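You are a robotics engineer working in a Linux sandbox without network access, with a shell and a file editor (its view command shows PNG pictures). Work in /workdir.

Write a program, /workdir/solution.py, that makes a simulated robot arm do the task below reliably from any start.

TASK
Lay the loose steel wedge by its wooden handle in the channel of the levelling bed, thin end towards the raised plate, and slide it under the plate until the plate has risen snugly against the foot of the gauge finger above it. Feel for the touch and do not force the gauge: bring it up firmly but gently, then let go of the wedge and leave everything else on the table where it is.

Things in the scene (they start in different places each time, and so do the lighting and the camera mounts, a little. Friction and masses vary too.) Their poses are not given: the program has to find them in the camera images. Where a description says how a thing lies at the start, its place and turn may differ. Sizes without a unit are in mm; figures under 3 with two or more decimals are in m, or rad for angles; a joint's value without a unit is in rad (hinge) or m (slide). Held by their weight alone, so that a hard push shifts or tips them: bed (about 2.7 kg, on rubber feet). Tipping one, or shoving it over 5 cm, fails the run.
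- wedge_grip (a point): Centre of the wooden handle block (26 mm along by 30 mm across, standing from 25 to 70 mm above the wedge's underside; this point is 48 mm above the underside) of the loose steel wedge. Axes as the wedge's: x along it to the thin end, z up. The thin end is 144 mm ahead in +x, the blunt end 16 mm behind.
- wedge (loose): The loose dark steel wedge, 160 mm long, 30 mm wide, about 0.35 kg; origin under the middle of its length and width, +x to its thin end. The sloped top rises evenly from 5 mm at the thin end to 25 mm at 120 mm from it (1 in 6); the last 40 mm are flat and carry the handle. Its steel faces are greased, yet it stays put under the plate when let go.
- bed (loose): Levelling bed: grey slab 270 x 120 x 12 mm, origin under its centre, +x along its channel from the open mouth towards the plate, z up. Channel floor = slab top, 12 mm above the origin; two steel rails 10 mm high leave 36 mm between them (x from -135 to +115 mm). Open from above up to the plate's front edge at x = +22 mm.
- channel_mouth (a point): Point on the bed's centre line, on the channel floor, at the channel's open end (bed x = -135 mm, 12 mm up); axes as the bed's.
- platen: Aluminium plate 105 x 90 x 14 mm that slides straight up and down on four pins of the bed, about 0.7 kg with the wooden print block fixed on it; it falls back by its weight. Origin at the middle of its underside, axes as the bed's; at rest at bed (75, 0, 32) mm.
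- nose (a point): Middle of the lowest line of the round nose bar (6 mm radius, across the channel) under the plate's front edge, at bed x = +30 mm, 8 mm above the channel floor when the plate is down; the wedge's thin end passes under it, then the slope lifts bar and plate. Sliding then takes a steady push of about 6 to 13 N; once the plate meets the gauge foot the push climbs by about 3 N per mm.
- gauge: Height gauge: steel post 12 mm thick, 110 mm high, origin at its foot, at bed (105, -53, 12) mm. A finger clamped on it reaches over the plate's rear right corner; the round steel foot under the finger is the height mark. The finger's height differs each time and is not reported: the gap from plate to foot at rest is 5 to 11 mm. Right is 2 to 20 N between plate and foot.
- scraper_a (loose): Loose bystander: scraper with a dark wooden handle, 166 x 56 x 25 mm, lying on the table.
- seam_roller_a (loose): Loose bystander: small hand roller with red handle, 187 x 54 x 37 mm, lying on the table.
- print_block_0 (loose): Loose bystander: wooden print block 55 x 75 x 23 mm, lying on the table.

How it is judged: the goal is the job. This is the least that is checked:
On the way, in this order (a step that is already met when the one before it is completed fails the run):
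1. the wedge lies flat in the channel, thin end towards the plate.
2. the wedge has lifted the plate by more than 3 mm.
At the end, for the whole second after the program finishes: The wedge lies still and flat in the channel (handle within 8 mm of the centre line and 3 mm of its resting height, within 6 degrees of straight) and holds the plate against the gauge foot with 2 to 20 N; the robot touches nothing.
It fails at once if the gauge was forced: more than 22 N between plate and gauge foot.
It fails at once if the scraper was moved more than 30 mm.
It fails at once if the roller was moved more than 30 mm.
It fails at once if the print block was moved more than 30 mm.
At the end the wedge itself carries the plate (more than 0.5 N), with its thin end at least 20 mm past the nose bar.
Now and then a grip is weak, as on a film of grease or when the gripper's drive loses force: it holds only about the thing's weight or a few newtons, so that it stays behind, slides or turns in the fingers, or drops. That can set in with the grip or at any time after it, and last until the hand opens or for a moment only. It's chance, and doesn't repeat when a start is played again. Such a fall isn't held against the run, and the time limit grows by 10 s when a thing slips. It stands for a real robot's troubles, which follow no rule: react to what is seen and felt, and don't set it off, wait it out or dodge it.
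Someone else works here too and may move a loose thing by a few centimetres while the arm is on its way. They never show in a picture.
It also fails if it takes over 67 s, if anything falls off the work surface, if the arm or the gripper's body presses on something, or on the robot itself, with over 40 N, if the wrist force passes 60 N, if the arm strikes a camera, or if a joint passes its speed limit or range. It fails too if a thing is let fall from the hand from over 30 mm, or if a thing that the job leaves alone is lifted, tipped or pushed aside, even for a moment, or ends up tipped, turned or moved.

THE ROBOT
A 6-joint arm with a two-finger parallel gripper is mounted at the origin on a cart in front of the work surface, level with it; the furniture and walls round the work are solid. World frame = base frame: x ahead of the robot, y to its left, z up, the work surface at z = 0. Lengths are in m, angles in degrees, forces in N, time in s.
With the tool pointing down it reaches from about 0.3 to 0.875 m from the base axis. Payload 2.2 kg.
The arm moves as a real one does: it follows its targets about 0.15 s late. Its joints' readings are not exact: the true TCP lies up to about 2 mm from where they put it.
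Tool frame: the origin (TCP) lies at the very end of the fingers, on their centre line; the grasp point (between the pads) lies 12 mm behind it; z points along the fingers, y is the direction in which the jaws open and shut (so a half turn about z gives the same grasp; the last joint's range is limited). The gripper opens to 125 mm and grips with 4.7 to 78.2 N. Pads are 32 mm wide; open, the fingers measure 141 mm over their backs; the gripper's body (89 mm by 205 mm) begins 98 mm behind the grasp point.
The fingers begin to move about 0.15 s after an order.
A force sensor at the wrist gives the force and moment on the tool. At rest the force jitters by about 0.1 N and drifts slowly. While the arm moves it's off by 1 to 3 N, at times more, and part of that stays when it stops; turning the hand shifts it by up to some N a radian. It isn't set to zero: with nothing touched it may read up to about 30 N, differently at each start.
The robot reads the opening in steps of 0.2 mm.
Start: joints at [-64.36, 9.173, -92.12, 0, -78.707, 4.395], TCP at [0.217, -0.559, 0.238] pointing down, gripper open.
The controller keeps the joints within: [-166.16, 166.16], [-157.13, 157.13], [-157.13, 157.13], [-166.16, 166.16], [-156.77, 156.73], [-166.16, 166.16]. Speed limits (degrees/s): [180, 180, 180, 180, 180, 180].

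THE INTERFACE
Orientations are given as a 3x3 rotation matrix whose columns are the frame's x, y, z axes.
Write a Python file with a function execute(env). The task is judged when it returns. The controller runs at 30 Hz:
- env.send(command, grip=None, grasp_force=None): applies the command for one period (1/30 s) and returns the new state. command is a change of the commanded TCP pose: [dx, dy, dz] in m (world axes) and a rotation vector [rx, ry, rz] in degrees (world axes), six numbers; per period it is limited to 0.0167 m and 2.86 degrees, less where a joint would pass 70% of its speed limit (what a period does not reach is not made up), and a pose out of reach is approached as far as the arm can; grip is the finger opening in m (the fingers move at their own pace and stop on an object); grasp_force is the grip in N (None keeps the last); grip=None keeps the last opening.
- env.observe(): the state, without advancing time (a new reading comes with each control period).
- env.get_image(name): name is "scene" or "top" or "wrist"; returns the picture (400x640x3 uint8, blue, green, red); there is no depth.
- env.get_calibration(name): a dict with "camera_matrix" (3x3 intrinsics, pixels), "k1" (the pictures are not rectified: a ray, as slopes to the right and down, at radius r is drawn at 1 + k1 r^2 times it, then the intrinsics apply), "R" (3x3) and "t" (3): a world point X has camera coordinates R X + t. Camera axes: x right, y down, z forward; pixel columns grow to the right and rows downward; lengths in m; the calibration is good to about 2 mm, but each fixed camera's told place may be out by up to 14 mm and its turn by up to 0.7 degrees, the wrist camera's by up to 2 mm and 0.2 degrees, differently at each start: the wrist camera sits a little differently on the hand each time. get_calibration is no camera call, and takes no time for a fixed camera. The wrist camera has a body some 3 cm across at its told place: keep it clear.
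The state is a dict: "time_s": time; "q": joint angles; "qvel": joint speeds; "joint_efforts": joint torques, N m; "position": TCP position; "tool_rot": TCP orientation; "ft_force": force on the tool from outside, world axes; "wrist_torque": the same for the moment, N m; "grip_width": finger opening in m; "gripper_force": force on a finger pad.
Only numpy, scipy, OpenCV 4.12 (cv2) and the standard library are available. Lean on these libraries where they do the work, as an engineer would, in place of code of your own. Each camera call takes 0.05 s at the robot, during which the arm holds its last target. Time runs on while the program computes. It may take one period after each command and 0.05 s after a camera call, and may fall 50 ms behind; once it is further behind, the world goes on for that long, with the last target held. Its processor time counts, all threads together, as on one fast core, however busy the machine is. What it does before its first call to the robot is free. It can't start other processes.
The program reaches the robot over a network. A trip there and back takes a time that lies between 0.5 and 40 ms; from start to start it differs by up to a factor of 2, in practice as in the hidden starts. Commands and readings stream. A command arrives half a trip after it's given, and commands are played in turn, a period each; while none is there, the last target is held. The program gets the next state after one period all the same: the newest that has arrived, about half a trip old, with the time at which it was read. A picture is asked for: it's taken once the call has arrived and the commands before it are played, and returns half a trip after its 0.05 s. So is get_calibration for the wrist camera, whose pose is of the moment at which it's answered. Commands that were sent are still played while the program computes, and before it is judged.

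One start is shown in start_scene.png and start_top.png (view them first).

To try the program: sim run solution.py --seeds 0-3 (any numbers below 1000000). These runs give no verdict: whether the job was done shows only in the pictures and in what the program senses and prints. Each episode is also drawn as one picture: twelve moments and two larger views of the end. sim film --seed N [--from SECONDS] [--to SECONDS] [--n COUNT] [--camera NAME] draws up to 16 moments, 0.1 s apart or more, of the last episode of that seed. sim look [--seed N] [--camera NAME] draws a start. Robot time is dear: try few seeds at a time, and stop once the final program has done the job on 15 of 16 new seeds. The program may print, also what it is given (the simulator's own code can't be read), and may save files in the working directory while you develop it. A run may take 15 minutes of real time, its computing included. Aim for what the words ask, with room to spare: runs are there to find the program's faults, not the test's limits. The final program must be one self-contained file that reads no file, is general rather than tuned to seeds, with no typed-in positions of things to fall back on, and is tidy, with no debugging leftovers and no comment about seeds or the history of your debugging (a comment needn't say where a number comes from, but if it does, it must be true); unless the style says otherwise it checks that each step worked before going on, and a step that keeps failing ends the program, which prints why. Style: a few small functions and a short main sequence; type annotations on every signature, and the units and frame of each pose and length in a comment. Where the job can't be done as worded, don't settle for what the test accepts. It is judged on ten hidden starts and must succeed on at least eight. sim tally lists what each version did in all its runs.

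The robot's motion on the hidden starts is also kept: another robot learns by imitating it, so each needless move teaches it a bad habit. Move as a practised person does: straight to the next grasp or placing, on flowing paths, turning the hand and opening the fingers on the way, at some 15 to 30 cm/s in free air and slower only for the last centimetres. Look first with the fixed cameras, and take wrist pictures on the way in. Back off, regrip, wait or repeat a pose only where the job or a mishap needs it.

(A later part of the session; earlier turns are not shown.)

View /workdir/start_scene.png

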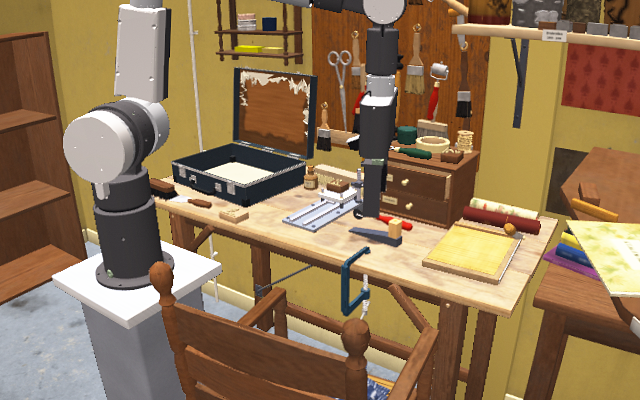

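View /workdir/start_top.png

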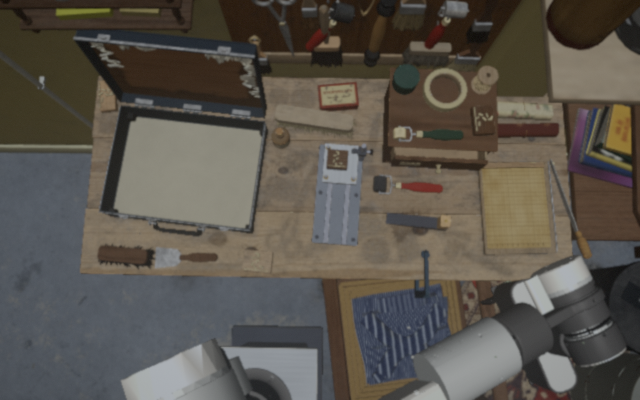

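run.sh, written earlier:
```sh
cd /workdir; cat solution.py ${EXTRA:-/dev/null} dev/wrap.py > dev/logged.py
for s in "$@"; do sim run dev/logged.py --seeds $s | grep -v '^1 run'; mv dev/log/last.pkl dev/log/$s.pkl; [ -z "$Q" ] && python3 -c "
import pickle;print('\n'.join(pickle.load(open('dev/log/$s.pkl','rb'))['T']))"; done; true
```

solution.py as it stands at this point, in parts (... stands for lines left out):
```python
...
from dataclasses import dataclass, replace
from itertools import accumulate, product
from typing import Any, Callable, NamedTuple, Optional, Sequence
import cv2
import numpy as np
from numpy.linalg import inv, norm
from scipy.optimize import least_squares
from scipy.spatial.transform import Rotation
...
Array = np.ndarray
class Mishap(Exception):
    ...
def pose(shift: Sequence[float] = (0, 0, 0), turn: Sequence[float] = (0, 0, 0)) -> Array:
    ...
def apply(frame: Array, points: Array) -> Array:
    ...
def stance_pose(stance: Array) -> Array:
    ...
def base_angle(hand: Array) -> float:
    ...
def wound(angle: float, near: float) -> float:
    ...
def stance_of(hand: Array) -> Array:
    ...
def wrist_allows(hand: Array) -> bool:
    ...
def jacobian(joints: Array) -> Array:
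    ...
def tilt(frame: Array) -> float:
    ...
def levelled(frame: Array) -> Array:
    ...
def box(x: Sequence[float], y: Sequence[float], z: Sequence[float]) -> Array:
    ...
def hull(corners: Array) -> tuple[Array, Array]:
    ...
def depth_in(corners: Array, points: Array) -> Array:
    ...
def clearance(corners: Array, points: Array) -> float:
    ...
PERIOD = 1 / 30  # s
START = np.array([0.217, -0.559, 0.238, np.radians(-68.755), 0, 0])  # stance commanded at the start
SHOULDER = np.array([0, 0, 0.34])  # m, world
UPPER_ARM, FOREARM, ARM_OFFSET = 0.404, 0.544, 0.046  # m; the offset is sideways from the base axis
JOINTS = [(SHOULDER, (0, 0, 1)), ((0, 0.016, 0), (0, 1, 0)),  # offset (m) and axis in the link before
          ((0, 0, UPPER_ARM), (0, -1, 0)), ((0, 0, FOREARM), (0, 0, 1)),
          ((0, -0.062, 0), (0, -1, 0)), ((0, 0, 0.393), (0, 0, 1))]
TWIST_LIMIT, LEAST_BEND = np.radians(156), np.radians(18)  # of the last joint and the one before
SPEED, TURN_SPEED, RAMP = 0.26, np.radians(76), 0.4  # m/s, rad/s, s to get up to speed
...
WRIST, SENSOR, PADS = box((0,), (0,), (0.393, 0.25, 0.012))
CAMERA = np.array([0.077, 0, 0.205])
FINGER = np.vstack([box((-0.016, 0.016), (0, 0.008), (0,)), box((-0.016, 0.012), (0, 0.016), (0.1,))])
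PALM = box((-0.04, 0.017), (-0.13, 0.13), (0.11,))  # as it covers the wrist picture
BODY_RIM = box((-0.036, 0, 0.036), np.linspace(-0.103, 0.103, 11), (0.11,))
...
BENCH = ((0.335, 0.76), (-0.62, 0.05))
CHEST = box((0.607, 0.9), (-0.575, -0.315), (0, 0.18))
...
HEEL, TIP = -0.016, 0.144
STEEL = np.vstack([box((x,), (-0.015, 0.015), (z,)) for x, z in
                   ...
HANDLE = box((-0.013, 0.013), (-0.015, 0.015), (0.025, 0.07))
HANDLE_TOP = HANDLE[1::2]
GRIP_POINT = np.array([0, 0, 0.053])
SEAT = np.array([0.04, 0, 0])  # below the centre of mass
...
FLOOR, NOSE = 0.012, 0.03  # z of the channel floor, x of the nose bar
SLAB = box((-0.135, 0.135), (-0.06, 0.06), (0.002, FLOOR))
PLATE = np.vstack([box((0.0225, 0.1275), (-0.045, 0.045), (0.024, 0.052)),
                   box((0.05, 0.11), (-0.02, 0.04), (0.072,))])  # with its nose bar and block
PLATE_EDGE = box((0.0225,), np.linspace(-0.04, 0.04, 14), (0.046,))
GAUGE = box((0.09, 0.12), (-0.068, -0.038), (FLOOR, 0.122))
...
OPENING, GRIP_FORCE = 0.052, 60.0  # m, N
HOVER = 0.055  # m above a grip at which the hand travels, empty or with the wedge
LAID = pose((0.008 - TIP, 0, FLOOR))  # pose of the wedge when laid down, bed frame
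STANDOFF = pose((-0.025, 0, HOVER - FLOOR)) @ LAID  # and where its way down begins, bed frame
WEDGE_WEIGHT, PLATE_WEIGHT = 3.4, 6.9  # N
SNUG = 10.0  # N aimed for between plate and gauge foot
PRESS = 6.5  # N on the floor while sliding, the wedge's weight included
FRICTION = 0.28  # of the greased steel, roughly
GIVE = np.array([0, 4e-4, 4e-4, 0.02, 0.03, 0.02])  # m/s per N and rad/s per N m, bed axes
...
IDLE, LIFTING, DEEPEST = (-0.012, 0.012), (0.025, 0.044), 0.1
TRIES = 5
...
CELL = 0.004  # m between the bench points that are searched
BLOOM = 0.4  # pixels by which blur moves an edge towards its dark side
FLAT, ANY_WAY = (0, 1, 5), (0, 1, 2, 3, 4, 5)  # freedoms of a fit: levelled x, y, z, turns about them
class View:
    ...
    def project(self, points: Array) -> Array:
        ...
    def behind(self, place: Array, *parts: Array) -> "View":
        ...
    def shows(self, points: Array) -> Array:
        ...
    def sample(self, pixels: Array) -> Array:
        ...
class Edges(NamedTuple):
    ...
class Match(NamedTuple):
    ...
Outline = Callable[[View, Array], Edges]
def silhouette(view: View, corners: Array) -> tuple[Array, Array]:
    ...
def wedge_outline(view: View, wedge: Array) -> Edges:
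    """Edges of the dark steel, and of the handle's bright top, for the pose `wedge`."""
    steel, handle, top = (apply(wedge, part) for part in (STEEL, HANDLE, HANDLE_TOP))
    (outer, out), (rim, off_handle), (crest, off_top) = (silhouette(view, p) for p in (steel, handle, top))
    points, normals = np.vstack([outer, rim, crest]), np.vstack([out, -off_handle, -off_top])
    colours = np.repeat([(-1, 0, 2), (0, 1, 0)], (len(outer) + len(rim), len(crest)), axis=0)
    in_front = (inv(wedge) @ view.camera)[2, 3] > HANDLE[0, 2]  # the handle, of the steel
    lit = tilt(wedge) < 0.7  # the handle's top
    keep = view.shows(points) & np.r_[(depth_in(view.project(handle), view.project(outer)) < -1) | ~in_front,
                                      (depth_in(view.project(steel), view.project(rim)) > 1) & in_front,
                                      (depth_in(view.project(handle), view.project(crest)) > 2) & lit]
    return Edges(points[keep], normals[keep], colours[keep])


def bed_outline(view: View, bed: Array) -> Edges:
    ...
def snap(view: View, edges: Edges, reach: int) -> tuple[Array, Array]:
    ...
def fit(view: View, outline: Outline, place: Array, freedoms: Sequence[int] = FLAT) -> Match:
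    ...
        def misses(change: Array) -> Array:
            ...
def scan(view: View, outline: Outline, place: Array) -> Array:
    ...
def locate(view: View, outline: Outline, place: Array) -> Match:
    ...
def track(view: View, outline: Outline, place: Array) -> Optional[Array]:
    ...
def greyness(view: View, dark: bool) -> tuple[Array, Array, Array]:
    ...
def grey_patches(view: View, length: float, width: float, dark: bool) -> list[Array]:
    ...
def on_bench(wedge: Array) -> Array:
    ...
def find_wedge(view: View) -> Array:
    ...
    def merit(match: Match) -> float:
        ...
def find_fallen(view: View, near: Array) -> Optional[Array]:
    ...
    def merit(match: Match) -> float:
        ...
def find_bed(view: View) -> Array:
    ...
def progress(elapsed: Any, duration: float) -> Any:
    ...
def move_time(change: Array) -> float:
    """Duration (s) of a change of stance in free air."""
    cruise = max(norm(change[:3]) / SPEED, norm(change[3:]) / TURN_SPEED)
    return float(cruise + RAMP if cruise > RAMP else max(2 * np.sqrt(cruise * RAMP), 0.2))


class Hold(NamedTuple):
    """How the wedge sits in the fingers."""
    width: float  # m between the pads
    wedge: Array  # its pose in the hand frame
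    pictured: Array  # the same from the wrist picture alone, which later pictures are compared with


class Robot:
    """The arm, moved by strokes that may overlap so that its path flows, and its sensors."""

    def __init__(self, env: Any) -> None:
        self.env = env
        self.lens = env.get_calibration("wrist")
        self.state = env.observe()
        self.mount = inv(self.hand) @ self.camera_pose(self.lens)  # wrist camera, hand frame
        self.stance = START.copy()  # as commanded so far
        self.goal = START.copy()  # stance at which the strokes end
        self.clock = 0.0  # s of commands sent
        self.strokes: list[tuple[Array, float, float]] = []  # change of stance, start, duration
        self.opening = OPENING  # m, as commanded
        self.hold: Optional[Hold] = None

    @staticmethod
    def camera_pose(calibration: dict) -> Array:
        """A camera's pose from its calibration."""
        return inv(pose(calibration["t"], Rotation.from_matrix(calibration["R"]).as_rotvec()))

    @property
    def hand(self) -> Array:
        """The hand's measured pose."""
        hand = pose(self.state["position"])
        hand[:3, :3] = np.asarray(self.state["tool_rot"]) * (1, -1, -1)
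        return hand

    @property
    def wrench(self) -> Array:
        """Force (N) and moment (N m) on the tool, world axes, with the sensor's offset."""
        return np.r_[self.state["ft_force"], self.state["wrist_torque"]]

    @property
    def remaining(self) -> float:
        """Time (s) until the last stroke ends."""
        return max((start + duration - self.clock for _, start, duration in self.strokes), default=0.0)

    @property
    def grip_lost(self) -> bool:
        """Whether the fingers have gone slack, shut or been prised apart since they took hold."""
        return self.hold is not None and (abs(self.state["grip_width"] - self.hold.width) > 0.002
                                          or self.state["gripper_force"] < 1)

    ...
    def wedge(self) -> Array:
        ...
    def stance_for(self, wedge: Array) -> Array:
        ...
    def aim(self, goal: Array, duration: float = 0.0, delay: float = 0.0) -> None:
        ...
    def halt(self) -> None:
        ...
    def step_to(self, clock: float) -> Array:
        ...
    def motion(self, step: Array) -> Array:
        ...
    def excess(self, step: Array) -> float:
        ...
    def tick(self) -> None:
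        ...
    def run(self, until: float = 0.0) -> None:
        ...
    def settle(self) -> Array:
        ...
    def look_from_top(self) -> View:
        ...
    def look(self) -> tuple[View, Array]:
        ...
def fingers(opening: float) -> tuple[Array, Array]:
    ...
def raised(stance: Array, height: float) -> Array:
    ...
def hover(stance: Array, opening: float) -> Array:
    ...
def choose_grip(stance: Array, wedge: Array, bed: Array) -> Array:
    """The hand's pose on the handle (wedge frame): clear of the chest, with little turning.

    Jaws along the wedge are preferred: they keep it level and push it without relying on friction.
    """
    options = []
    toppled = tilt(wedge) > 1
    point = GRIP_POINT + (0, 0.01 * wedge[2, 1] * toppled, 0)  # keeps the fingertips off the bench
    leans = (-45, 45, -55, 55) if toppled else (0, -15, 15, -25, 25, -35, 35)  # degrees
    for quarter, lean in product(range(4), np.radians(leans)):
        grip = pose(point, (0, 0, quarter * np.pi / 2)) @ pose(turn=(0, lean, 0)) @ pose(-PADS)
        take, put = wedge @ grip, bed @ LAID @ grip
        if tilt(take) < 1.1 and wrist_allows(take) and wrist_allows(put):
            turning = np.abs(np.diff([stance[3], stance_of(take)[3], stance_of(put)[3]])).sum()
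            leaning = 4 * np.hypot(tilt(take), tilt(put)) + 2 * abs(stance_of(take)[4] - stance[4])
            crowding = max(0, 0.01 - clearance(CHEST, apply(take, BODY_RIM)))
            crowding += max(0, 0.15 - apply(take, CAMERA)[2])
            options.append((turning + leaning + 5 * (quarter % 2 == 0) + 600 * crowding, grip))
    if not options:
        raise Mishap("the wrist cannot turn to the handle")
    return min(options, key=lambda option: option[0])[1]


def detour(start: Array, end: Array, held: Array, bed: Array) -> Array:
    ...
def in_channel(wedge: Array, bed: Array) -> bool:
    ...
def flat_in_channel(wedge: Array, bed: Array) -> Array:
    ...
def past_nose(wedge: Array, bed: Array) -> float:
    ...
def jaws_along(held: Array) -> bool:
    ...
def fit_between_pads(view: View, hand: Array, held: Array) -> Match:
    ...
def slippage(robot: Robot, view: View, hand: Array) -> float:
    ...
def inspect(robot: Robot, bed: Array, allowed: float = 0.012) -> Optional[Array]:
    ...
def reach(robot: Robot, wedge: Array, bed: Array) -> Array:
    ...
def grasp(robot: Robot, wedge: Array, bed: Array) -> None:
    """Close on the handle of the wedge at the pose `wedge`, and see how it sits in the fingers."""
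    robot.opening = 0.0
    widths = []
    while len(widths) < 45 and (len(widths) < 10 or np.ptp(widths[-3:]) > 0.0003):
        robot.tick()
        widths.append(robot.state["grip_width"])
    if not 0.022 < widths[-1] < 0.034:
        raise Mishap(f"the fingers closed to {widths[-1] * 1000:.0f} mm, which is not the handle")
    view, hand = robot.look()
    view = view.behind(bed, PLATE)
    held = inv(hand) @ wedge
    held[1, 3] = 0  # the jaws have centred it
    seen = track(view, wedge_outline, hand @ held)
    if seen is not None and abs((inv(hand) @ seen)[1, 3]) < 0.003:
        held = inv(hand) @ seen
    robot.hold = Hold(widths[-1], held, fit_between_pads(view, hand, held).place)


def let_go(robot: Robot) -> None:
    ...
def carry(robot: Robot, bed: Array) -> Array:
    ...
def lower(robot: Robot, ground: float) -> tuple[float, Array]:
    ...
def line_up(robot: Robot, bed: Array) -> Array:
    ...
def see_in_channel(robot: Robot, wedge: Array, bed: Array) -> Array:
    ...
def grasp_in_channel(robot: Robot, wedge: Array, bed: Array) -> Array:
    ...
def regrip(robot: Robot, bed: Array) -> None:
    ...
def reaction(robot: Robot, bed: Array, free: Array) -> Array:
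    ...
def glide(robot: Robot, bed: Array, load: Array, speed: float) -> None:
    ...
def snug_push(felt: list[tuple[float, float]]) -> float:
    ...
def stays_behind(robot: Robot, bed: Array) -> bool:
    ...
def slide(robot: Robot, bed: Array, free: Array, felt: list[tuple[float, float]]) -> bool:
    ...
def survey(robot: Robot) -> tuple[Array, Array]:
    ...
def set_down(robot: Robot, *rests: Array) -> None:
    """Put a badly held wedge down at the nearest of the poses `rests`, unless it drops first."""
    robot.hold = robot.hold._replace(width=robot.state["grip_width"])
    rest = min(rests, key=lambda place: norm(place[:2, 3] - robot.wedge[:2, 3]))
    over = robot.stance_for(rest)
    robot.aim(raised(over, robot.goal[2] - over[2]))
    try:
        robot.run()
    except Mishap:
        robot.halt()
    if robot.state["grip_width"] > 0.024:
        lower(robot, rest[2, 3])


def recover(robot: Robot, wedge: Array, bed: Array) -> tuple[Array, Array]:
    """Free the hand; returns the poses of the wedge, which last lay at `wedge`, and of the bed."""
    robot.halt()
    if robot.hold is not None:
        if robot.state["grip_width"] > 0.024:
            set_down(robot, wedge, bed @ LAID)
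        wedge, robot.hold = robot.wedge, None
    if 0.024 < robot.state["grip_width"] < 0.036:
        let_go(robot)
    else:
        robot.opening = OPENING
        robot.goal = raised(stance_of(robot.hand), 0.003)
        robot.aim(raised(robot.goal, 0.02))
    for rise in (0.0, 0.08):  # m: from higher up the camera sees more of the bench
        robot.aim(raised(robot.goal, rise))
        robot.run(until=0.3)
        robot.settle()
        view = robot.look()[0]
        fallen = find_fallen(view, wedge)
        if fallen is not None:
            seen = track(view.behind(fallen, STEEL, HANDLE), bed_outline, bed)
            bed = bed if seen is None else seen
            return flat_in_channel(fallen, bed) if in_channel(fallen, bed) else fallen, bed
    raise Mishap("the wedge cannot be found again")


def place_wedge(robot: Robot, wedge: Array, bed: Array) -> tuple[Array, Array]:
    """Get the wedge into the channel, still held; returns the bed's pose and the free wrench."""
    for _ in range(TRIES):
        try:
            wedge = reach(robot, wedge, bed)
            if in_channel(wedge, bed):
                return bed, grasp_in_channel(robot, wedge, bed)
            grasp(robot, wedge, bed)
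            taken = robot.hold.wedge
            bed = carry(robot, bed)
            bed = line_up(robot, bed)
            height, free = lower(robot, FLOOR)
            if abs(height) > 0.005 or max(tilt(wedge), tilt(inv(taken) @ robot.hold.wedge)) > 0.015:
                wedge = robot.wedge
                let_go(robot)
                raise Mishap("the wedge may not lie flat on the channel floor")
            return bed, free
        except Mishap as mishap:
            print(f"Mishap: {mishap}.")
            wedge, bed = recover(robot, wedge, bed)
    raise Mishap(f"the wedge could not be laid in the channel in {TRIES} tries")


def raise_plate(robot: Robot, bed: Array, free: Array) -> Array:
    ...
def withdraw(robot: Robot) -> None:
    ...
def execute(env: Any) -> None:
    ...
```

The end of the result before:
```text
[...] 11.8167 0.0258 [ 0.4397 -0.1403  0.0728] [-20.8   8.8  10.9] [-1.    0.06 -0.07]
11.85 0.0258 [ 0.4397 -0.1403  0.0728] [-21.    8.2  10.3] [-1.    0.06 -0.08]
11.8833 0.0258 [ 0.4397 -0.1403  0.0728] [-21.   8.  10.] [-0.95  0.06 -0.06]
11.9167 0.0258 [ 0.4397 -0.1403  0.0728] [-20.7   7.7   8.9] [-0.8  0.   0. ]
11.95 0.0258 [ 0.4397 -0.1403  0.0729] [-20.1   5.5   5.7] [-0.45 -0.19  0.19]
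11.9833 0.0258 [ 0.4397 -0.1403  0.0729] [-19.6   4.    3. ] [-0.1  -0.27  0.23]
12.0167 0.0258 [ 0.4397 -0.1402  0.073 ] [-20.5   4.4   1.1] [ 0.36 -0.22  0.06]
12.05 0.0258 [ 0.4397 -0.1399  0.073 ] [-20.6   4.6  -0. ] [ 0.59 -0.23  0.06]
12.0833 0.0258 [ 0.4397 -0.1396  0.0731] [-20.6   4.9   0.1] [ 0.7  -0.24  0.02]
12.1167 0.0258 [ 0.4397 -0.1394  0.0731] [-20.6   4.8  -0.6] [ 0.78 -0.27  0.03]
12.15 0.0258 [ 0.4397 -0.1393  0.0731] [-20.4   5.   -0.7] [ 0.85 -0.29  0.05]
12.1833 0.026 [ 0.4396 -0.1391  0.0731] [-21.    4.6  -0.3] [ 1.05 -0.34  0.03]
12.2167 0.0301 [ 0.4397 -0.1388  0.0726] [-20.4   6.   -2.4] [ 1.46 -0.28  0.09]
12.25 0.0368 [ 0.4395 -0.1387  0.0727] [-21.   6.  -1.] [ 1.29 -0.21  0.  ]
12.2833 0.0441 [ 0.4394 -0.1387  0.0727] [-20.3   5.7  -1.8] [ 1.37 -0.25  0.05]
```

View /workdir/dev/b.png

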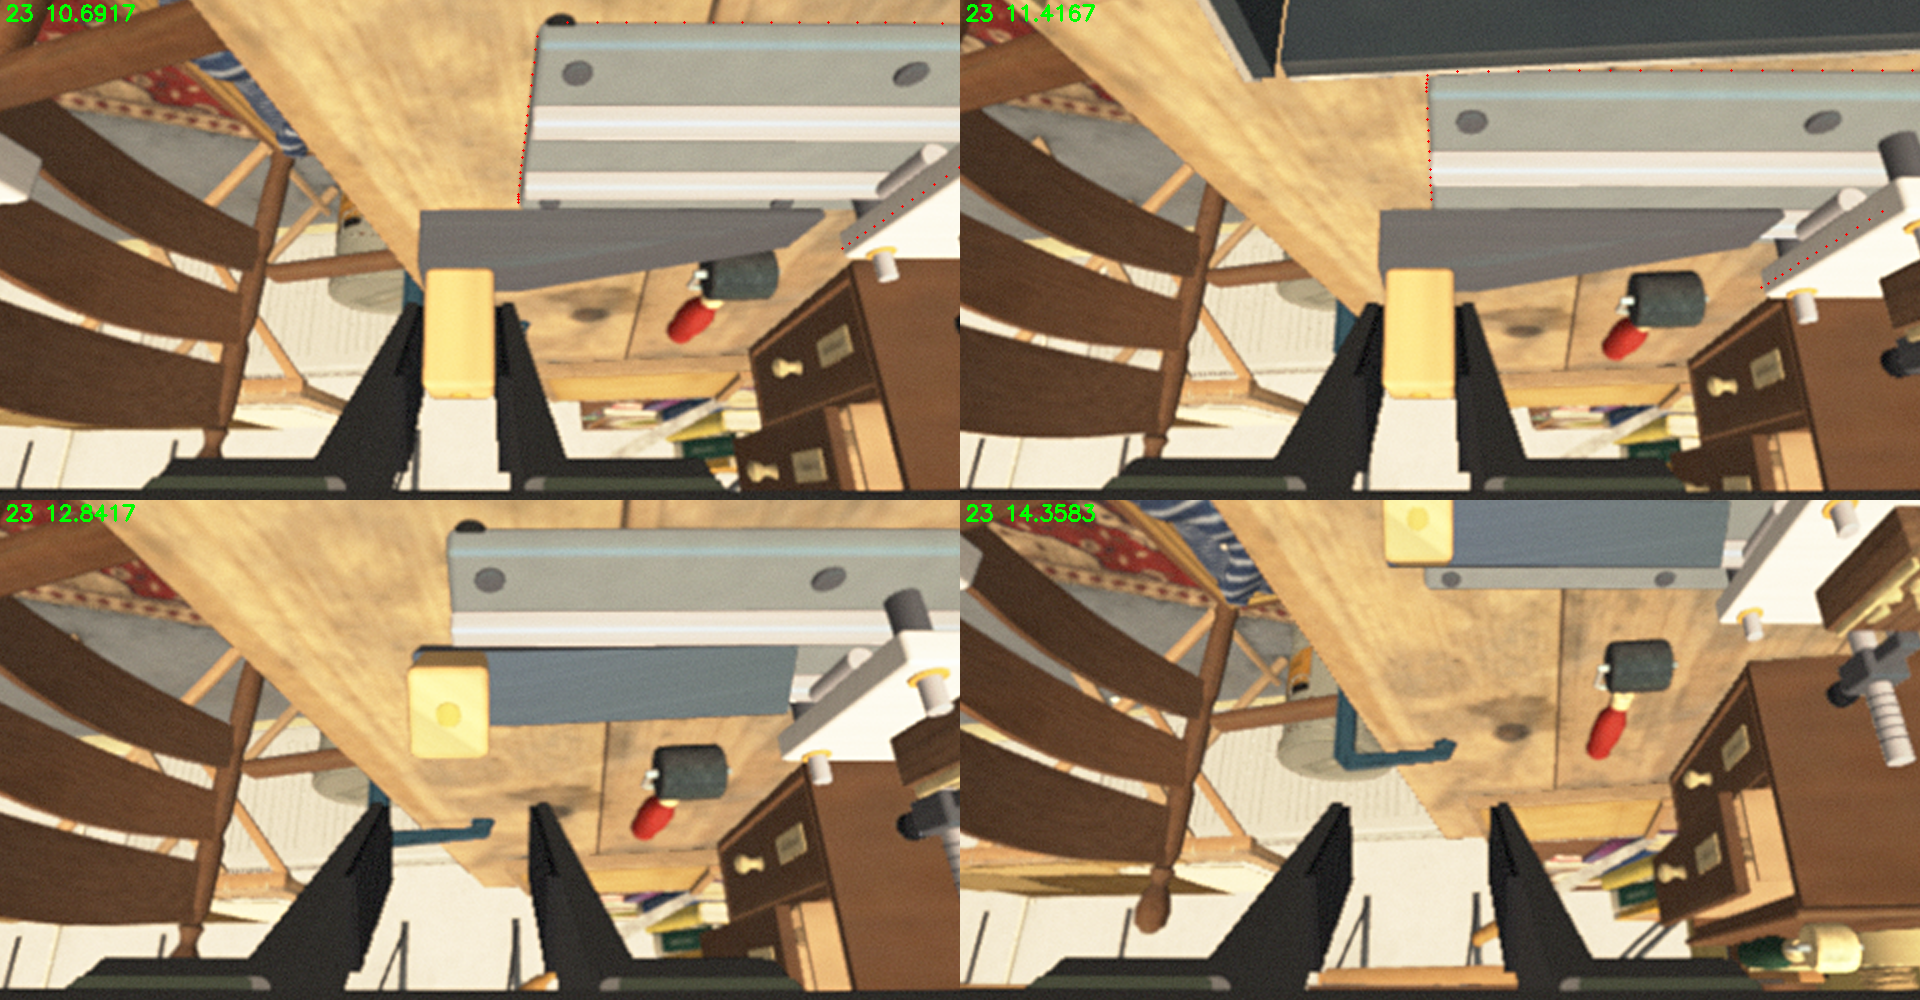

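```bash
cd /workdir; python3 - <<'E'
s=open('solution.py').read()
def rep(a,b):
    global s
    assert s.count(a)==1,(a,s.count(a)); s=s.replace(a,b)
def between(a,b,new):
    global s
    i=s.index(a);j=s.index(b,i) if b else len(s); s=s[:i]+new+s[j:]
rep("(-45, 45, -55, 55)","(-45, 45)")
between("def recover(","def place_wedge",'''def free_hand(robot: Robot, wedge: Array, bed: Array) -> Array:
    """Empty and open the hand; returns about where the wedge, which last lay at `wedge`, now is."""
    robot.halt()
    if robot.hold is not None:
        if robot.on_handle:
            set_down(robot, wedge, bed @ LAID)
        wedge, robot.hold = robot.wedge, None
    if robot.on_handle:
        let_go(robot)
    else:
        robot.opening = OPENING
        robot.goal = raised(stance_of(robot.hand), 0.003)
        robot.aim(raised(robot.goal, 0.02))
    return wedge


def find_again(robot: Robot, near: Array, bed: Array) -> tuple[Array, Array]:
    """The poses of the wedge, lost near the pose `near`, and of the bed: from here or from above."""
    for last_look in (False, True):
        robot.settle()
        view = robot.look()[0]
        wedge = find_fallen(view, near) if tilt(robot.hand) < 0.7 else None
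        if wedge is not None:
            seen = track(view.behind(wedge, STEEL, HANDLE), bed_outline, bed)
            bed = bed if seen is None else seen
            return flat_in_channel(wedge, bed) if in_channel(wedge, bed) else wedge, bed
        if not last_look:
            robot.aim(hover(robot.goal, OPENING))
            robot.aim(hover(np.array([*near[:2, 3], 0.1, robot.goal[3], 0, 0]), OPENING), delay=0.4)
            robot.run(until=0.2)
    raise Mishap("the wedge cannot be found again")


''')
rep("recover(robot, wedge, bed)","find_again(robot, free_hand(robot, wedge, bed), bed)")
rep('''    if robot.state["grip_width"] > 0.024:
        lower''','''    if robot.on_handle:
        lower''')
rep("if not 0.022 < widths[-1] < 0.034:","if not robot.on_handle:")
rep('''    @property
    def grip_lost''','''    @property
    def on_handle(self) -> bool:
        """Whether the fingers are shut on something as thick as the handle."""
        return self.opening == 0 and 0.024 < self.state["grip_width"] < 0.036

    @property
    def grip_lost''')
rep("  # the handle, of the steel","  # whether the handle hides the steel")
rep("  # the handle's top\n","  # whether the handle's top faces the light\n")
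open('solution.py','w').write(s)
E
sed -i 's/ recover / find_again /' dev/wrap.py; EXTRA=dev/extra.py bash dev/run.sh 23 | grep -v -e ' fit ' -e detour -e 'None \[0.0, 0.0' -e slippage; sed -n '/^# -* motion/,$p' solution.py; wc -l solution.py; awk 'length>110' solution.py
```

```text
seed 23: ran (21.69 s, 3.88 s of it while the program computed)
  peaks (forces smoothed over 0.04 s; joint_speed as a share of its limit): {'wrist_N': 6.41, 'joint_speed': 0.56}; upsets: ['wedge was moved 27 mm at 1.0 s']
  printed:
    Mishap: the fingers lost their hold.
    Mishap: the wedge may not lie flat on the channel floor.
    Mishap: the wrist camera does not show the wedge where it was.
    Mishap: the wrist camera does not show the wedge where it was.
    Mishap: the wrist camera does not show the wedge where it was.
    Stopped: the wedge could not be laid in the channel in 5 tries.
seed 23 drawn, picture: /workdir/pics/film_38_23.png
0.12 find_wedge (428.1 -258.9 0.0 | -96.2 0.0 0.0)  89ms
0.18 find_bed (570.0 -169.9 0.0 | -10.1 0.0 0.0)  85ms
0.23 track (425.9 -248.1 0.0 | -94.0 0.0 0.0) [1.0] 14ms
1.46 track (447.7 -231.9 0.0 | -94.5 0.0 0.0) [0.22, 0.95] 40ms
2.12 track (446.2 -233.5 0.0 | -94.2 0.0 0.0) [0.89] 14ms
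2.78 reach (446.2 -233.5 0.0 | -94.2 0.0 0.0)  
3.22 track (446.1 -235.5 0.0 | -94.2 0.0 0.0) [0.99] 14ms
3.22 grasp None  
3.77 track (569.7 -159.2 0.0 | -9.9 0.0 0.0) [0.28, 0.84] 41ms
4.40 track (568.2 -158.7 0.0 | -9.3 0.0 0.0) [0.94] 16ms
6.17 find_fallen (404.4 -206.8 15.0 | -41.0 0.0 90.0) [1.0, 1.0, 1.0] 809ms
6.17 track (570.2 -161.8 0.0 | -9.8 0.0 0.0) [0.96] 12ms
6.17 find_again (404.4 -206.8 15.0 | -41.0 0.0 90.0) (570.2 -161.8 0.0 | -9.8 0.0 0.0)  
6.22 track (404.6 -206.8 15.0 | -41.1 0.0 90.0) [1.0] 12ms
6.48 track (404.5 -206.8 15.0 | -41.0 0.0 90.0) [1.0] 10ms
7.18 track (403.2 -206.3 15.0 | -41.0 0.0 90.0) [1.0] 13ms
7.85 reach (403.2 -206.3 15.0 | -41.0 0.0 90.0)  
8.28 track (404.4 -206.3 15.0 | -40.4 0.0 90.0) [0.94] 12ms
8.28 grasp None  
8.78 track (567.6 -161.8 0.0 | -9.7 0.0 0.0) [1.0] 11ms
9.57 track (569.7 -162.4 0.0 | -9.8 0.0 0.0) [1.0] 12ms
10.32 track (571.9 -162.1 0.0 | -9.8 0.0 0.0) [0.71, 0.71] 38ms
10.32 carry (571.9 -162.1 0.0 | -9.8 0.0 0.0)  
11.06 track (571.6 -162.2 0.0 | -9.8 0.0 0.0) [0.71, 0.71] 33ms
11.26 lower 0.0137 [-20.157    5.9411  -6.0857   1.8965  -0.2664   0.0916]  
14.82 find_fallen (438.1 -145.7 0.0 | -9.4 0.0 0.0) [0.66, 0.59, 0.66] 838ms
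14.82 track (572.2 -162.4 0.0 | -9.7 0.0 0.0) [0.99] 12ms
14.82 find_again (438.1 -145.7 0.0 | -9.4 0.0 0.0) (572.2 -162.4 0.0 | -9.7 0.0 0.0)  
14.88 track None [0.55, 0.55] 40ms
14.94 track None [0.57, 0.57] 38ms
15.44 track None [0.58, 0.58] 38ms
15.61 track None [0.6, 0.6] 38ms
15.78 track None [0.57, 0.57] 36ms
15.82 track None [0.58, 0.58] 38ms
17.03 find_fallen (437.9 -145.3 0.0 | -9.5 0.0 0.0) [0.63, 0.55, 0.72] 807ms
17.03 track (572.2 -162.2 0.0 | -9.7 0.0 0.0) [0.97] 11ms
17.03 find_again (437.9 -145.3 0.0 | -9.5 0.0 0.0) (572.2 -162.2 0.0 | -9.7 0.0 0.0)  
17.09 track None [0.6, 0.6] 39ms
17.15 track None [0.59, 0.59] 40ms
17.21 track None [0.58, 0.58] 40ms
17.26 track None [0.56, 0.56] 43ms
17.32 track None [0.58, 0.58] 40ms
17.43 track None [0.58, 0.58] 37ms
18.68 find_fallen (437.8 -145.0 0.0 | -9.6 0.0 0.0) [0.71, 0.53, 0.61] 831ms
18.68 track (571.8 -162.3 0.0 | -9.7 0.0 0.0) [1.0] 13ms
18.68 find_again (437.8 -145.0 0.0 | -9.6 0.0 0.0) (571.8 -162.3 0.0 | -9.7 0.0 0.0)  
18.74 track None [0.58, 0.58] 41ms
18.79 track None [0.57, 0.57] 41ms
18.85 track None [0.58, 0.58] 41ms
18.91 track None [0.59, 0.59] 44ms
19.02 track None [0.58, 0.58] 40ms
19.07 track None [0.6, 0.6] 39ms
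20.32 find_fallen (438.0 -145.3 0.0 | -9.4 0.0 0.0) [0.85, 0.61, 0.66] 855ms
20.32 track (571.9 -162.2 0.0 | -9.7 0.0 0.0) [0.99] 12ms
20.32 find_again (438.0 -145.3 0.0 | -9.4 0.0 0.0) (571.9 -162.2 0.0 | -9.7 0.0 0.0)  
# -------------------------------------------------------------------- motion

def progress(elapsed: Any, duration: float) -> Any:
    """Share of a move done after `elapsed` s: it speeds up smoothly, cruises and slows down."""
    times = np.linspace(0, duration, 80)
    middles = (times[1:] + times[:-1]) / 2
    ramp = np.minimum(middles, duration - middles) / min(RAMP, duration / 2)
    way = np.r_[0, np.cumsum(np.sin(np.pi / 2 * np.minimum(ramp, 1)) ** 2)]
    return np.interp(elapsed, times, way / way[-1])


def move_time(change: Array) -> float:
    """Duration (s) of a change of stance in free air."""
    cruise = max(norm(change[:3]) / SPEED, norm(change[3:]) / TURN_SPEED)
    return float(cruise + RAMP if cruise > RAMP else max(2 * np.sqrt(cruise * RAMP), 0.2))


class Hold(NamedTuple):
    """How the wedge sits in the fingers."""
    width: float  # m between the pads
    wedge: Array  # its pose in the hand frame
    pictured: Array  # the same from the wrist picture alone, which later pictures are compared with


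class Robot:
    """The arm, moved by strokes that may overlap so that its path flows, and its sensors."""

    def __init__(self, env: Any) -> None:
        self.env = env
        self.lens = env.get_calibration("wrist")
        self.state = env.observe()
        self.mount = inv(self.hand) @ self.camera_pose(self.lens)  # wrist camera, hand frame
        self.stance = START.copy()  # as commanded so far
        self.goal = START.copy()  # stance at which the strokes end
        self.clock = 0.0  # s of commands sent
        self.strokes: list[tuple[Array, float, float]] = []  # change of stance, start, duration
        self.opening = OPENING  # m, as commanded
        self.hold: Optional[Hold] = None

    @staticmethod
    def camera_pose(calibration: dict) -> Array:
        """A camera's pose from its calibration."""
        return inv(pose(calibration["t"], Rotation.from_matrix(calibration["R"]).as_rotvec()))

    @property
    def hand(self) -> Array:
        """The hand's measured pose."""
        hand = pose(self.state["position"])
        hand[:3, :3] = np.asarray(self.state["tool_rot"]) * (1, -1, -1)
        return hand

    @property
    def wrench(self) -> Array:
        """Force (N) and moment (N m) on the tool, world axes, with the sensor's offset."""
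        return np.r_[self.state["ft_force"], self.state["wrist_torque"]]

    @property
    def remaining(self) -> float:
        """Time (s) until the last stroke ends."""
        return max((start + duration - self.clock for _, start, duration in self.strokes), default=0.0)

    @property
    def on_handle(self) -> bool:
        """Whether the fingers are shut on something as thick as the handle."""
        return self.opening == 0 and 0.024 < self.state["grip_width"] < 0.036

    @property
    def grip_lost(self) -> bool:
        """Whether the fingers have gone slack, shut or been prised apart since they took hold."""
        return self.hold is not None and (abs(self.state["grip_width"] - self.hold.width) > 0.002
                                          or self.state["gripper_force"] < 1)

    @property
    def wedge(self) -> Array:
        """The held wedge's pose."""
        return self.hand @ self.hold.wedge

    def stance_for(self, wedge: Array) -> Array:
        """The stance that puts the held wedge at the pose `wedge`."""
        return stance_of(wedge @ inv(self.hold.wedge))

    def aim(self, goal: Array, duration: float = 0.0, delay: float = 0.0) -> None:
        """Add a stroke of at least `duration` s, due in `delay` s, that ends at the stance `goal`."""
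        change = goal - self.goal
        self.strokes.append((change, self.clock + delay, max(duration, move_time(change))))
        self.goal = goal.copy()

    def halt(self) -> None:
        """Drop what is left of the strokes."""
        self.strokes, self.goal = [], self.stance.copy()

    def step_to(self, clock: float) -> Array:
        """The change of stance that the strokes ask for by the time `clock` (s)."""
        return self.goal - self.stance - sum(change * (1 - progress(clock - start, duration))
                                             for change, start, duration in self.strokes)

    def motion(self, step: Array) -> Array:
        """A change of stance as a shift (m) and a rotation vector (rad), world axes."""
        turn = stance_pose(self.stance + step)[:3, :3] @ stance_pose(self.stance)[:3, :3].T
        return np.r_[step[:3], Rotation.from_matrix(turn).as_rotvec()]

    def excess(self, step: Array) -> float:
        """By what factor, 1 or more, a step must shrink so that the controller plays all of it."""
        rate = self.motion(step) / PERIOD
        joints = np.radians(self.state["q"] + 0.12 * np.asarray(self.state["qvel"]))
        joint_rates = np.linalg.lstsq(jacobian(joints), rate, rcond=None)[0]
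        return max(1, norm(rate[:3]) / 0.4, norm(rate[3:]) / np.radians(82),
                   np.abs(joint_rates).max() / np.radians(105))

    def tick(self) -> None:
        """Send one period's command, slowing the strokes down where they would be too fast."""
        self.clock += PERIOD / self.excess(self.step_to(self.clock + PERIOD))
        self.strokes = [stroke for stroke in self.strokes if stroke[1] + stroke[2] > self.clock]
        step = self.step_to(self.clock)
        step /= self.excess(step)
        shift, turn = np.split(self.motion(step), 2)
        self.stance = self.stance + step
        self.state = self.env.send(np.r_[shift, np.degrees(turn)], grip=self.opening, grasp_force=GRIP_FORCE)

    def run(self, until: float = 0.0) -> None:
        """Play the strokes until `until` s of them remain, feeling for knocks and for a lost grip."""
        usual = self.wrench[:3]
        while self.remaining > until:
            self.tick()
            knock = self.wrench[:3] - usual
            if norm(knock) > 12:
                self.strokes = []
                self.goal = stance_of(pose(0.005 * knock / norm(knock)) @ self.hand)
                for _ in range(6):
                    self.tick()
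                raise Mishap("the hand ran into something")
            if self.grip_lost:
                raise Mishap("the fingers lost their hold")
            usual += 0.05 * knock

    def settle(self) -> Array:
        """Wait for the arm to come to rest; returns the wrench then."""
        readings = []
        for _ in range(14):
            self.tick()
            readings.append(self.wrench)
        return np.mean(readings[-5:], axis=0)

    def look_from_top(self) -> View:
        """A picture from the overhead camera."""
        calibration = self.env.get_calibration("top")
        return View(self.env.get_image("top"), calibration, self.camera_pose(calibration), [])

    def look(self) -> tuple[View, Array]:
        """A wrist picture, and the hand's pose at the moment it was taken."""
        before, asked = stance_of(self.hand), self.state["time_s"]
        image = self.env.get_image("wrist")
        self.state = self.env.observe()
        share = 1 - 0.05 / max(self.state["time_s"] - asked, 0.05)
        hand = stance_pose(before + share * (stance_of(self.hand) - before))
        view = View(image, self.lens, hand @ self.mount, [])
        return view.behind(hand, *fingers(self.state["grip_width"]), PALM), hand


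def fingers(opening: float) -> tuple[Array, Array]:
    """Corners (m, hand frame) of the two fingers at this opening (m)."""
    finger = FINGER + (0, opening / 2, 0)
    return finger, finger * (1, -1, 1)


def raised(stance: Array, height: float) -> Array:
    """The stance `height` m higher."""
    return stance + (0, 0, height, 0, 0, 0)


def hover(stance: Array, opening: float) -> Array:
    """The stance HOVER higher, drawn back if fingers at this opening (m) would brush the chest."""
    gap = clearance(CHEST, apply(stance_pose(stance), np.vstack(fingers(opening))))
    return stance + (-np.clip(0.01 - gap, 0, 0.05), 0, HOVER, 0, 0, 0)


def choose_grip(stance: Array, wedge: Array, bed: Array) -> Array:
    """The hand's pose on the handle (wedge frame): clear of the chest, with little turning.

    Jaws along the wedge are preferred: they keep it level and push it without relying on friction.
    """
    options = []
    toppled = tilt(wedge) > 1
    point = GRIP_POINT + (0, 0.01 * wedge[2, 1] * toppled, 0)  # keeps the fingertips off the bench
    leans = (-45, 45) if toppled else (0, -15, 15, -25, 25, -35, 35)  # degrees
    for quarter, lean in product(range(4), np.radians(leans)):
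        grip = pose(point, (0, 0, quarter * np.pi / 2)) @ pose(turn=(0, lean, 0)) @ pose(-PADS)
        take, put = wedge @ grip, bed @ LAID @ grip
        if tilt(take) < 1.1 and wrist_allows(take) and wrist_allows(put):
            turning = np.abs(np.diff([stance[3], stance_of(take)[3], stance_of(put)[3]])).sum()
            leaning = 4 * np.hypot(tilt(take), tilt(put)) + 2 * abs(stance_of(take)[4] - stance[4])
            crowding = max(0, 0.01 - clearance(CHEST, apply(take, BODY_RIM)))
            crowding += max(0, 0.15 - apply(take, CAMERA)[2])
            options.append((turning + leaning + 5 * (quarter % 2 == 0) + 600 * crowding, grip))
    if not options:
        raise Mishap("the wrist cannot turn to the handle")
    return min(options, key=lambda option: option[0])[1]


def detour(start: Array, end: Array, held: Array, bed: Array) -> Array:
    """The least swerve (change of stance) towards the robot that keeps the thin end off tall things."""
    duration = move_time(end - start)
    times = np.linspace(0, duration, 25)[3:, None]
    bulge = progress(times, duration / 2) - progress(times - duration / 2, duration / 2)
    hands = [stance_pose(stance) for stance in start + progress(times, duration) * (end - start)]
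    corners = np.array([apply(hand @ held, STEEL) for hand in hands])
    for size in np.arange(0, 0.11, 0.02):
        swerve = -size * bed[:3, 0]
        swept = (corners + bulge[..., None] * swerve).reshape(-1, 3)
        if min(clearance(thing, swept) for thing in (CHEST, apply(bed, PLATE), apply(bed, GAUGE))) > 0.02:
            break
    return np.r_[swerve, 0, 0, 0]


# --------------------------------------------------------------------- steps

def in_channel(wedge: Array, bed: Array) -> bool:
    """Whether the pose `wedge` lies between the rails, thin end towards the plate."""
    heel, tip = apply(inv(bed) @ wedge, box((HEEL, TIP), (0,), (0,)))
    return (max(abs(heel[1]), abs(tip[1])) < 0.006 and heel[0] < tip[0] and tip[0] > -0.025
            and abs(wedge[2, 3] - FLOOR) < 0.006 and tilt(wedge) < 0.06)


def flat_in_channel(wedge: Array, bed: Array) -> Array:
    """The pose on the channel's floor and centre line that is nearest to the pose `wedge`."""
    return bed @ pose(((inv(bed) @ wedge)[0, 3], 0, FLOOR))


def past_nose(wedge: Array, bed: Array) -> float:
    """How far (m) the thin end is past the nose bar at the pose `wedge`."""
    return float((inv(bed) @ wedge)[0, 3] + TIP - NOSE)


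def jaws_along(held: Array) -> bool:
    """Whether the jaws open along a wedge that has the pose `held` in the hand frame."""
    return abs(held[1, 0]) > 0.7


def fit_between_pads(view: View, hand: Array, held: Array) -> Match:
    """The wedge's pose (hand frame), slid and turned from `held` in the plane of the pads."""
    match = fit(view, wedge_outline, hand @ held, (1, 2, 3) if jaws_along(held) else (0, 2, 4))
    return Match(inv(hand) @ match.place, match.support)


def slippage(robot: Robot, view: View, hand: Array) -> float:
    """How far (m) a wrist picture shows the wedge to have slipped; brings the hold up to date."""
    hold = robot.hold
    pictured, support = fit_between_pads(view, hand, hold.pictured)
    if support < 0.6:
        return np.inf
    slip = norm(apply(pictured, SEAT) - apply(hold.pictured, SEAT))
    if slip > 0.002:
        robot.hold = Hold(hold.width, pictured @ inv(hold.pictured) @ hold.wedge, pictured)
    return float(slip)


def inspect(robot: Robot, bed: Array, allowed: float = 0.012) -> Optional[Array]:
    """Check that the wedge has slipped less than `allowed` (m); returns the bed's pose if seen."""
    view, hand = robot.look()
    if slippage(robot, view, hand) > allowed:
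        raise Mishap("the wedge slipped in the fingers")
    return track(view.behind(hand @ robot.hold.wedge, STEEL, HANDLE), bed_outline, bed)


def reach(robot: Robot, wedge: Array, bed: Array) -> Array:
    """Bring the open fingers round the handle, steering by wrist pictures; returns the wedge's pose."""
    for ahead in (0.0, 0.8, 0.2, 0.1, 0.0, 0.0):  # s before arrival at which to look
        robot.run(until=ahead)
        seen = track(robot.look()[0], wedge_outline, wedge)
        wedge = wedge if seen is None else seen
        grip = stance_of(wedge @ choose_grip(robot.goal, wedge, bed))
        change = hover(grip, OPENING) - robot.goal
        if norm(change[:2]) > 0.006 or norm(change[3:]) > 0.08:
            if change[2] > 0.01:
                robot.aim(raised(robot.goal, change[2]))
                robot.run(until=0.15)
            robot.aim(hover(grip, OPENING), robot.remaining)
        if seen is not None and robot.remaining < 0.25:
            robot.aim(grip, 0.75)
            robot.run(until=0.1)
            return wedge
    raise Mishap("the wrist camera does not show the wedge where it was")


def grasp(robot: Robot, wedge: Array, bed: Array) -> None:
    """Close on the handle of the wedge at the pose `wedge`, and see how it sits in the fingers."""
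    robot.opening = 0.0
    widths = []
    while len(widths) < 45 and (len(widths) < 10 or np.ptp(widths[-3:]) > 0.0003):
        robot.tick()
        widths.append(robot.state["grip_width"])
    if not robot.on_handle:
        raise Mishap(f"the fingers closed to {widths[-1] * 1000:.0f} mm, which is not the handle")
    view, hand = robot.look()
    view = view.behind(bed, PLATE)
    held = inv(hand) @ wedge
    held[1, 3] = 0  # the jaws have centred it
    seen = track(view, wedge_outline, hand @ held)
    if seen is not None and abs((inv(hand) @ seen)[1, 3]) < 0.003:
        held = inv(hand) @ seen
    robot.hold = Hold(widths[-1], held, fit_between_pads(view, hand, held).place)


def let_go(robot: Robot) -> None:
    """Ease the strain in the arm, so that it does not spring, and open the fingers."""
    robot.halt()
    robot.aim(stance_of(robot.hand), 0.35)
    robot.hold = None
    while robot.remaining > 0:
        robot.tick()
    robot.opening = OPENING
    for _ in range(45):
        robot.tick()
        if robot.state["grip_width"] > 0.036:
            return
    raise Mishap("the fingers do not open")


def carry(robot: Robot, bed: Array) -> Array:
    """Lift the wedge and take it to above the channel; returns the bed's pose."""
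    robot.aim(hover(robot.goal, robot.hold.width), 0.65)
    robot.run(until=0.25)
    inspect(robot, bed, allowed=0.004)
    end = robot.stance_for(bed @ STANDOFF)
    duration, swerve = move_time(end - robot.goal), detour(robot.goal, end, robot.hold.wedge, bed)
    robot.aim(end)
    robot.aim(end + swerve, duration / 2)
    robot.aim(end, duration / 2, delay=duration / 2)
    for ahead in (*np.arange(0.25, duration - 0.3, 0.7)[::-1], 0.1, 0.0, 0.0):  # s before arrival
        robot.run(until=ahead)
        seen = inspect(robot, bed)
        if seen is not None:
            bed = seen
            robot.aim(robot.stance_for(bed @ STANDOFF), robot.remaining)
            if robot.remaining < 0.5:
                return bed
    raise Mishap("the wrist camera does not show the bed where it was")


def lower(robot: Robot, ground: float) -> tuple[float, Array]:
    """Lower the wedge until it is felt to land, near z = `ground` (m, world).

    Returns how far (m) above `ground` it stopped, and the wrench read while it hung free.
    """
    readings = [robot.wrench] * 4
    for _ in range(200):
        height = robot.wedge[2, 3] - ground
        speed = np.clip(2.5 * height, 0.005, 0.04)
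        free = np.median(readings[-13:-3], axis=0)
        if robot.wrench[2] > free[2] + (2.5 if height < 0.003 else 5) or height < -0.006:
            break
        robot.goal[2] -= speed * PERIOD
        robot.tick()
        readings.append(robot.wrench)
    robot.goal[2] += 0.12 * speed  # what the arm lags behind
    return height, free


def line_up(robot: Robot, bed: Array) -> Array:
    """Bring the wedge down to just above the rails and line it up; returns the bed's pose."""
    poised = pose((0, 0, 0.015)) @ LAID  # bed frame
    robot.aim(robot.stance_for(bed @ poised), 0.75)
    robot.run(until=0.1)
    seen = inspect(robot, bed)
    bed = bed if seen is None else seen
    robot.aim(robot.stance_for(bed @ poised))
    robot.run(until=0.21)
    return bed


def see_in_channel(robot: Robot, wedge: Array, bed: Array) -> Array:
    """The pose of the wedge that was let go in the channel near the pose `wedge`."""
    seen = track(robot.look()[0].behind(bed, PLATE), wedge_outline, flat_in_channel(wedge, bed))
    if seen is None or not in_channel(seen, bed):
        raise Mishap("the wedge is not seen lying in the channel")
    return seen


def grasp_in_channel(robot: Robot, wedge: Array, bed: Array) -> Array:
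    """Take hold of a wedge that lies in the channel; returns the wrench as if it hung free."""
    weight = np.array([0, 0, -WEDGE_WEIGHT])
    free = robot.settle() + np.r_[weight, np.cross(apply(wedge, SEAT) - apply(robot.hand, SENSOR), weight)]
    grasp(robot, see_in_channel(robot, wedge, bed), bed)
    return free


def regrip(robot: Robot, bed: Array) -> None:
    """Let the wedge settle in the channel and take a fresh hold."""
    wedge = robot.wedge
    let_go(robot)
    robot.settle()
    wedge = see_in_channel(robot, wedge, bed)
    robot.aim(robot.goal + np.r_[apply(wedge, GRIP_POINT) - apply(robot.hand, PADS), 0, 0, 0])
    robot.run(until=0.1)
    grasp(robot, wedge, bed)


def reaction(robot: Robot, bed: Array, free: Array) -> Array:
    """Force (N) and moment (N m, about SEAT) of the bed and the plate on the wedge, bed axes."""
    force, moment = np.split(robot.wrench - free, 2)
    lever = apply(robot.hand, SENSOR) - apply(robot.wedge, SEAT)
    return np.r_[force @ bed[:3, :3], (moment + np.cross(lever, force)) @ bed[:3, :3]]


def glide(robot: Robot, bed: Array, load: Array, speed: float) -> None:
    """Go along the channel at `speed` (m/s) for a period, giving way so that the wedge lies flat."""
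    step = (GIVE * (load - (0, 0, PRESS, 0, 0, 0)) + (speed, 0, 0, 0, 0, 0)) * PERIOD
    hand = stance_pose(robot.goal)
    seat = pose(apply(hand @ robot.hold.wedge, SEAT) - bed[:3, 3]) @ bed
    robot.goal = stance_of(seat @ pose(step[:3], step[3:]) @ inv(seat) @ hand)
    robot.tick()


def snug_push(felt: list[tuple[float, float]]) -> float:
    """The push (N) that puts SNUG on the gauge, scaled from the push that lifts the plate's weight.

    `felt` holds pairs of distance past the nose bar (m) and push (N).
    """
    idle, lifting = ([push for past, push in felt if low < past < high] for low, high in (IDLE, LIFTING))
    if not idle or not lifting or np.median(lifting) < np.median(idle) + 1:
        raise Mishap("the plate's weight was not felt on the wedge")
    climb = (np.median(lifting) - np.median(idle)) * SNUG / PLATE_WEIGHT
    return float(np.median(lifting) + np.clip(climb, 5, 9.5))


def stays_behind(robot: Robot, bed: Array) -> bool:
    """Whether a wedge that is pushed by the pads' friction alone is seen to lag behind them."""
    if jaws_along(robot.hold.wedge):
        return False
    view, hand = robot.look()
    expected = hand @ robot.hold.wedge
    seen = track(view.behind(bed, PLATE), wedge_outline, expected)
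    return seen is not None and past_nose(seen, bed) < past_nose(expected, bed) - 0.003


def slide(robot: Robot, bed: Array, free: Array, felt: list[tuple[float, float]]) -> bool:
    """Push the wedge in until the plate is snug, adding to `felt`; False if the grip gives first."""
    for count in range(1, 600):
        load, past = reaction(robot, bed, free), past_nose(robot.wedge, bed)
        felt.append((past, -load[0] - FRICTION * (load[2] - PRESS)))
        speed = np.interp(past, (0.005, *LIFTING), (0.04, 0.02, 0.011)) * min(1, count / 8)
        if past >= LIFTING[1]:
            short = snug_push(felt) - np.mean(felt[-4:], axis=0)[1]
            if short < 0:
                return True
            speed = min(speed, max(0.002 * short, 0.003))
        if past > DEEPEST or norm(load[:2]) > 27:
            raise Mishap(f"no clear touch: {-load[0]:.0f} N of push at {past * 1000:.0f} mm past the nose")
        glide(robot, bed, load, speed)
        if robot.grip_lost or (count % 15 == 0 and stays_behind(robot, bed)):
            return False
    raise Mishap("the wedge does not go in")


def survey(robot: Robot) -> tuple[Array, Array]:
    """The poses of the wedge and the bed, from the overhead camera."""
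    view = robot.look_from_top()
    return find_wedge(view), find_bed(view)


def set_down(robot: Robot, *rests: Array) -> None:
    """Put a badly held wedge down at the nearest of the poses `rests`, unless it drops first."""
    robot.hold = robot.hold._replace(width=robot.state["grip_width"])
    rest = min(rests, key=lambda place: norm(place[:2, 3] - robot.wedge[:2, 3]))
    over = robot.stance_for(rest)
    robot.aim(raised(over, robot.goal[2] - over[2]))
    try:
        robot.run()
    except Mishap:
        robot.halt()
    if robot.on_handle:
        lower(robot, rest[2, 3])


def free_hand(robot: Robot, wedge: Array, bed: Array) -> Array:
    """Empty and open the hand; returns about where the wedge, which last lay at `wedge`, now is."""
    robot.halt()
    if robot.hold is not None:
        if robot.on_handle:
            set_down(robot, wedge, bed @ LAID)
        wedge, robot.hold = robot.wedge, None
    if robot.on_handle:
        let_go(robot)
    else:
        robot.opening = OPENING
        robot.goal = raised(stance_of(robot.hand), 0.003)
        robot.aim(raised(robot.goal, 0.02))
    return wedge


def find_again(robot: Robot, near: Array, bed: Array) -> tuple[Array, Array]:
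    """The poses of the wedge, lost near the pose `near`, and of the bed: from here or from above."""
    for last_look in (False, True):
        robot.settle()
        view = robot.look()[0]
        wedge = find_fallen(view, near) if tilt(robot.hand) < 0.7 else None
        if wedge is not None:
            seen = track(view.behind(wedge, STEEL, HANDLE), bed_outline, bed)
            bed = bed if seen is None else seen
            return flat_in_channel(wedge, bed) if in_channel(wedge, bed) else wedge, bed
        if not last_look:
            robot.aim(hover(robot.goal, OPENING))
            robot.aim(hover(np.array([*near[:2, 3], 0.1, robot.goal[3], 0, 0]), OPENING), delay=0.4)
            robot.run(until=0.2)
    raise Mishap("the wedge cannot be found again")


def place_wedge(robot: Robot, wedge: Array, bed: Array) -> tuple[Array, Array]:
    """Get the wedge into the channel, still held; returns the bed's pose and the free wrench."""
    for _ in range(TRIES):
        try:
            wedge = reach(robot, wedge, bed)
            if in_channel(wedge, bed):
                return bed, grasp_in_channel(robot, wedge, bed)
            grasp(robot, wedge, bed)
            taken = robot.hold.wedge
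            bed = carry(robot, bed)
            bed = line_up(robot, bed)
            height, free = lower(robot, FLOOR)
            if abs(height) > 0.005 or max(tilt(wedge), tilt(inv(taken) @ robot.hold.wedge)) > 0.015:
                wedge = robot.wedge
                let_go(robot)
                raise Mishap("the wedge may not lie flat on the channel floor")
            return bed, free
        except Mishap as mishap:
            print(f"Mishap: {mishap}.")
            wedge, bed = find_again(robot, free_hand(robot, wedge, bed), bed)
    raise Mishap(f"the wedge could not be laid in the channel in {TRIES} tries")


def raise_plate(robot: Robot, bed: Array, free: Array) -> Array:
    """Slide the wedge home, with a fresh hold whenever the grip gives; returns the wedge's pose."""
    felt: list[tuple[float, float]] = []
    for _ in range(TRIES):
        if slide(robot, bed, free, felt):
            return robot.wedge
        print("Mishap: the grip gave while sliding.")
        regrip(robot, bed)
        reached = past_nose(robot.wedge, bed)
        felt = [reading for reading in felt if reading[0] < reached]
    raise Mishap(f"the grip gave {TRIES} times while sliding")


def withdraw(robot: Robot) -> None:
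    """Let go and lift the hand clear."""
    let_go(robot)
    robot.aim(hover(robot.goal, OPENING), 0.7)
    robot.run()


def execute(env: Any) -> None:
    """Do the job, or print why it could not be done."""
    robot = Robot(env)
    try:
        wedge, bed = survey(robot)
        bed, free = place_wedge(robot, wedge, bed)
        wedge = raise_plate(robot, bed, free)
        withdraw(robot)
        depth = past_nose(see_in_channel(robot, wedge, bed), bed)
        print(f"Done: the plate is snug, with the thin end {depth * 1000:.0f} mm past the nose bar.")
    except Mishap as mishap:
        print(f"Stopped: {mishap}.")
        if robot.hold is not None:
            withdraw(robot)
969 solution.py
```

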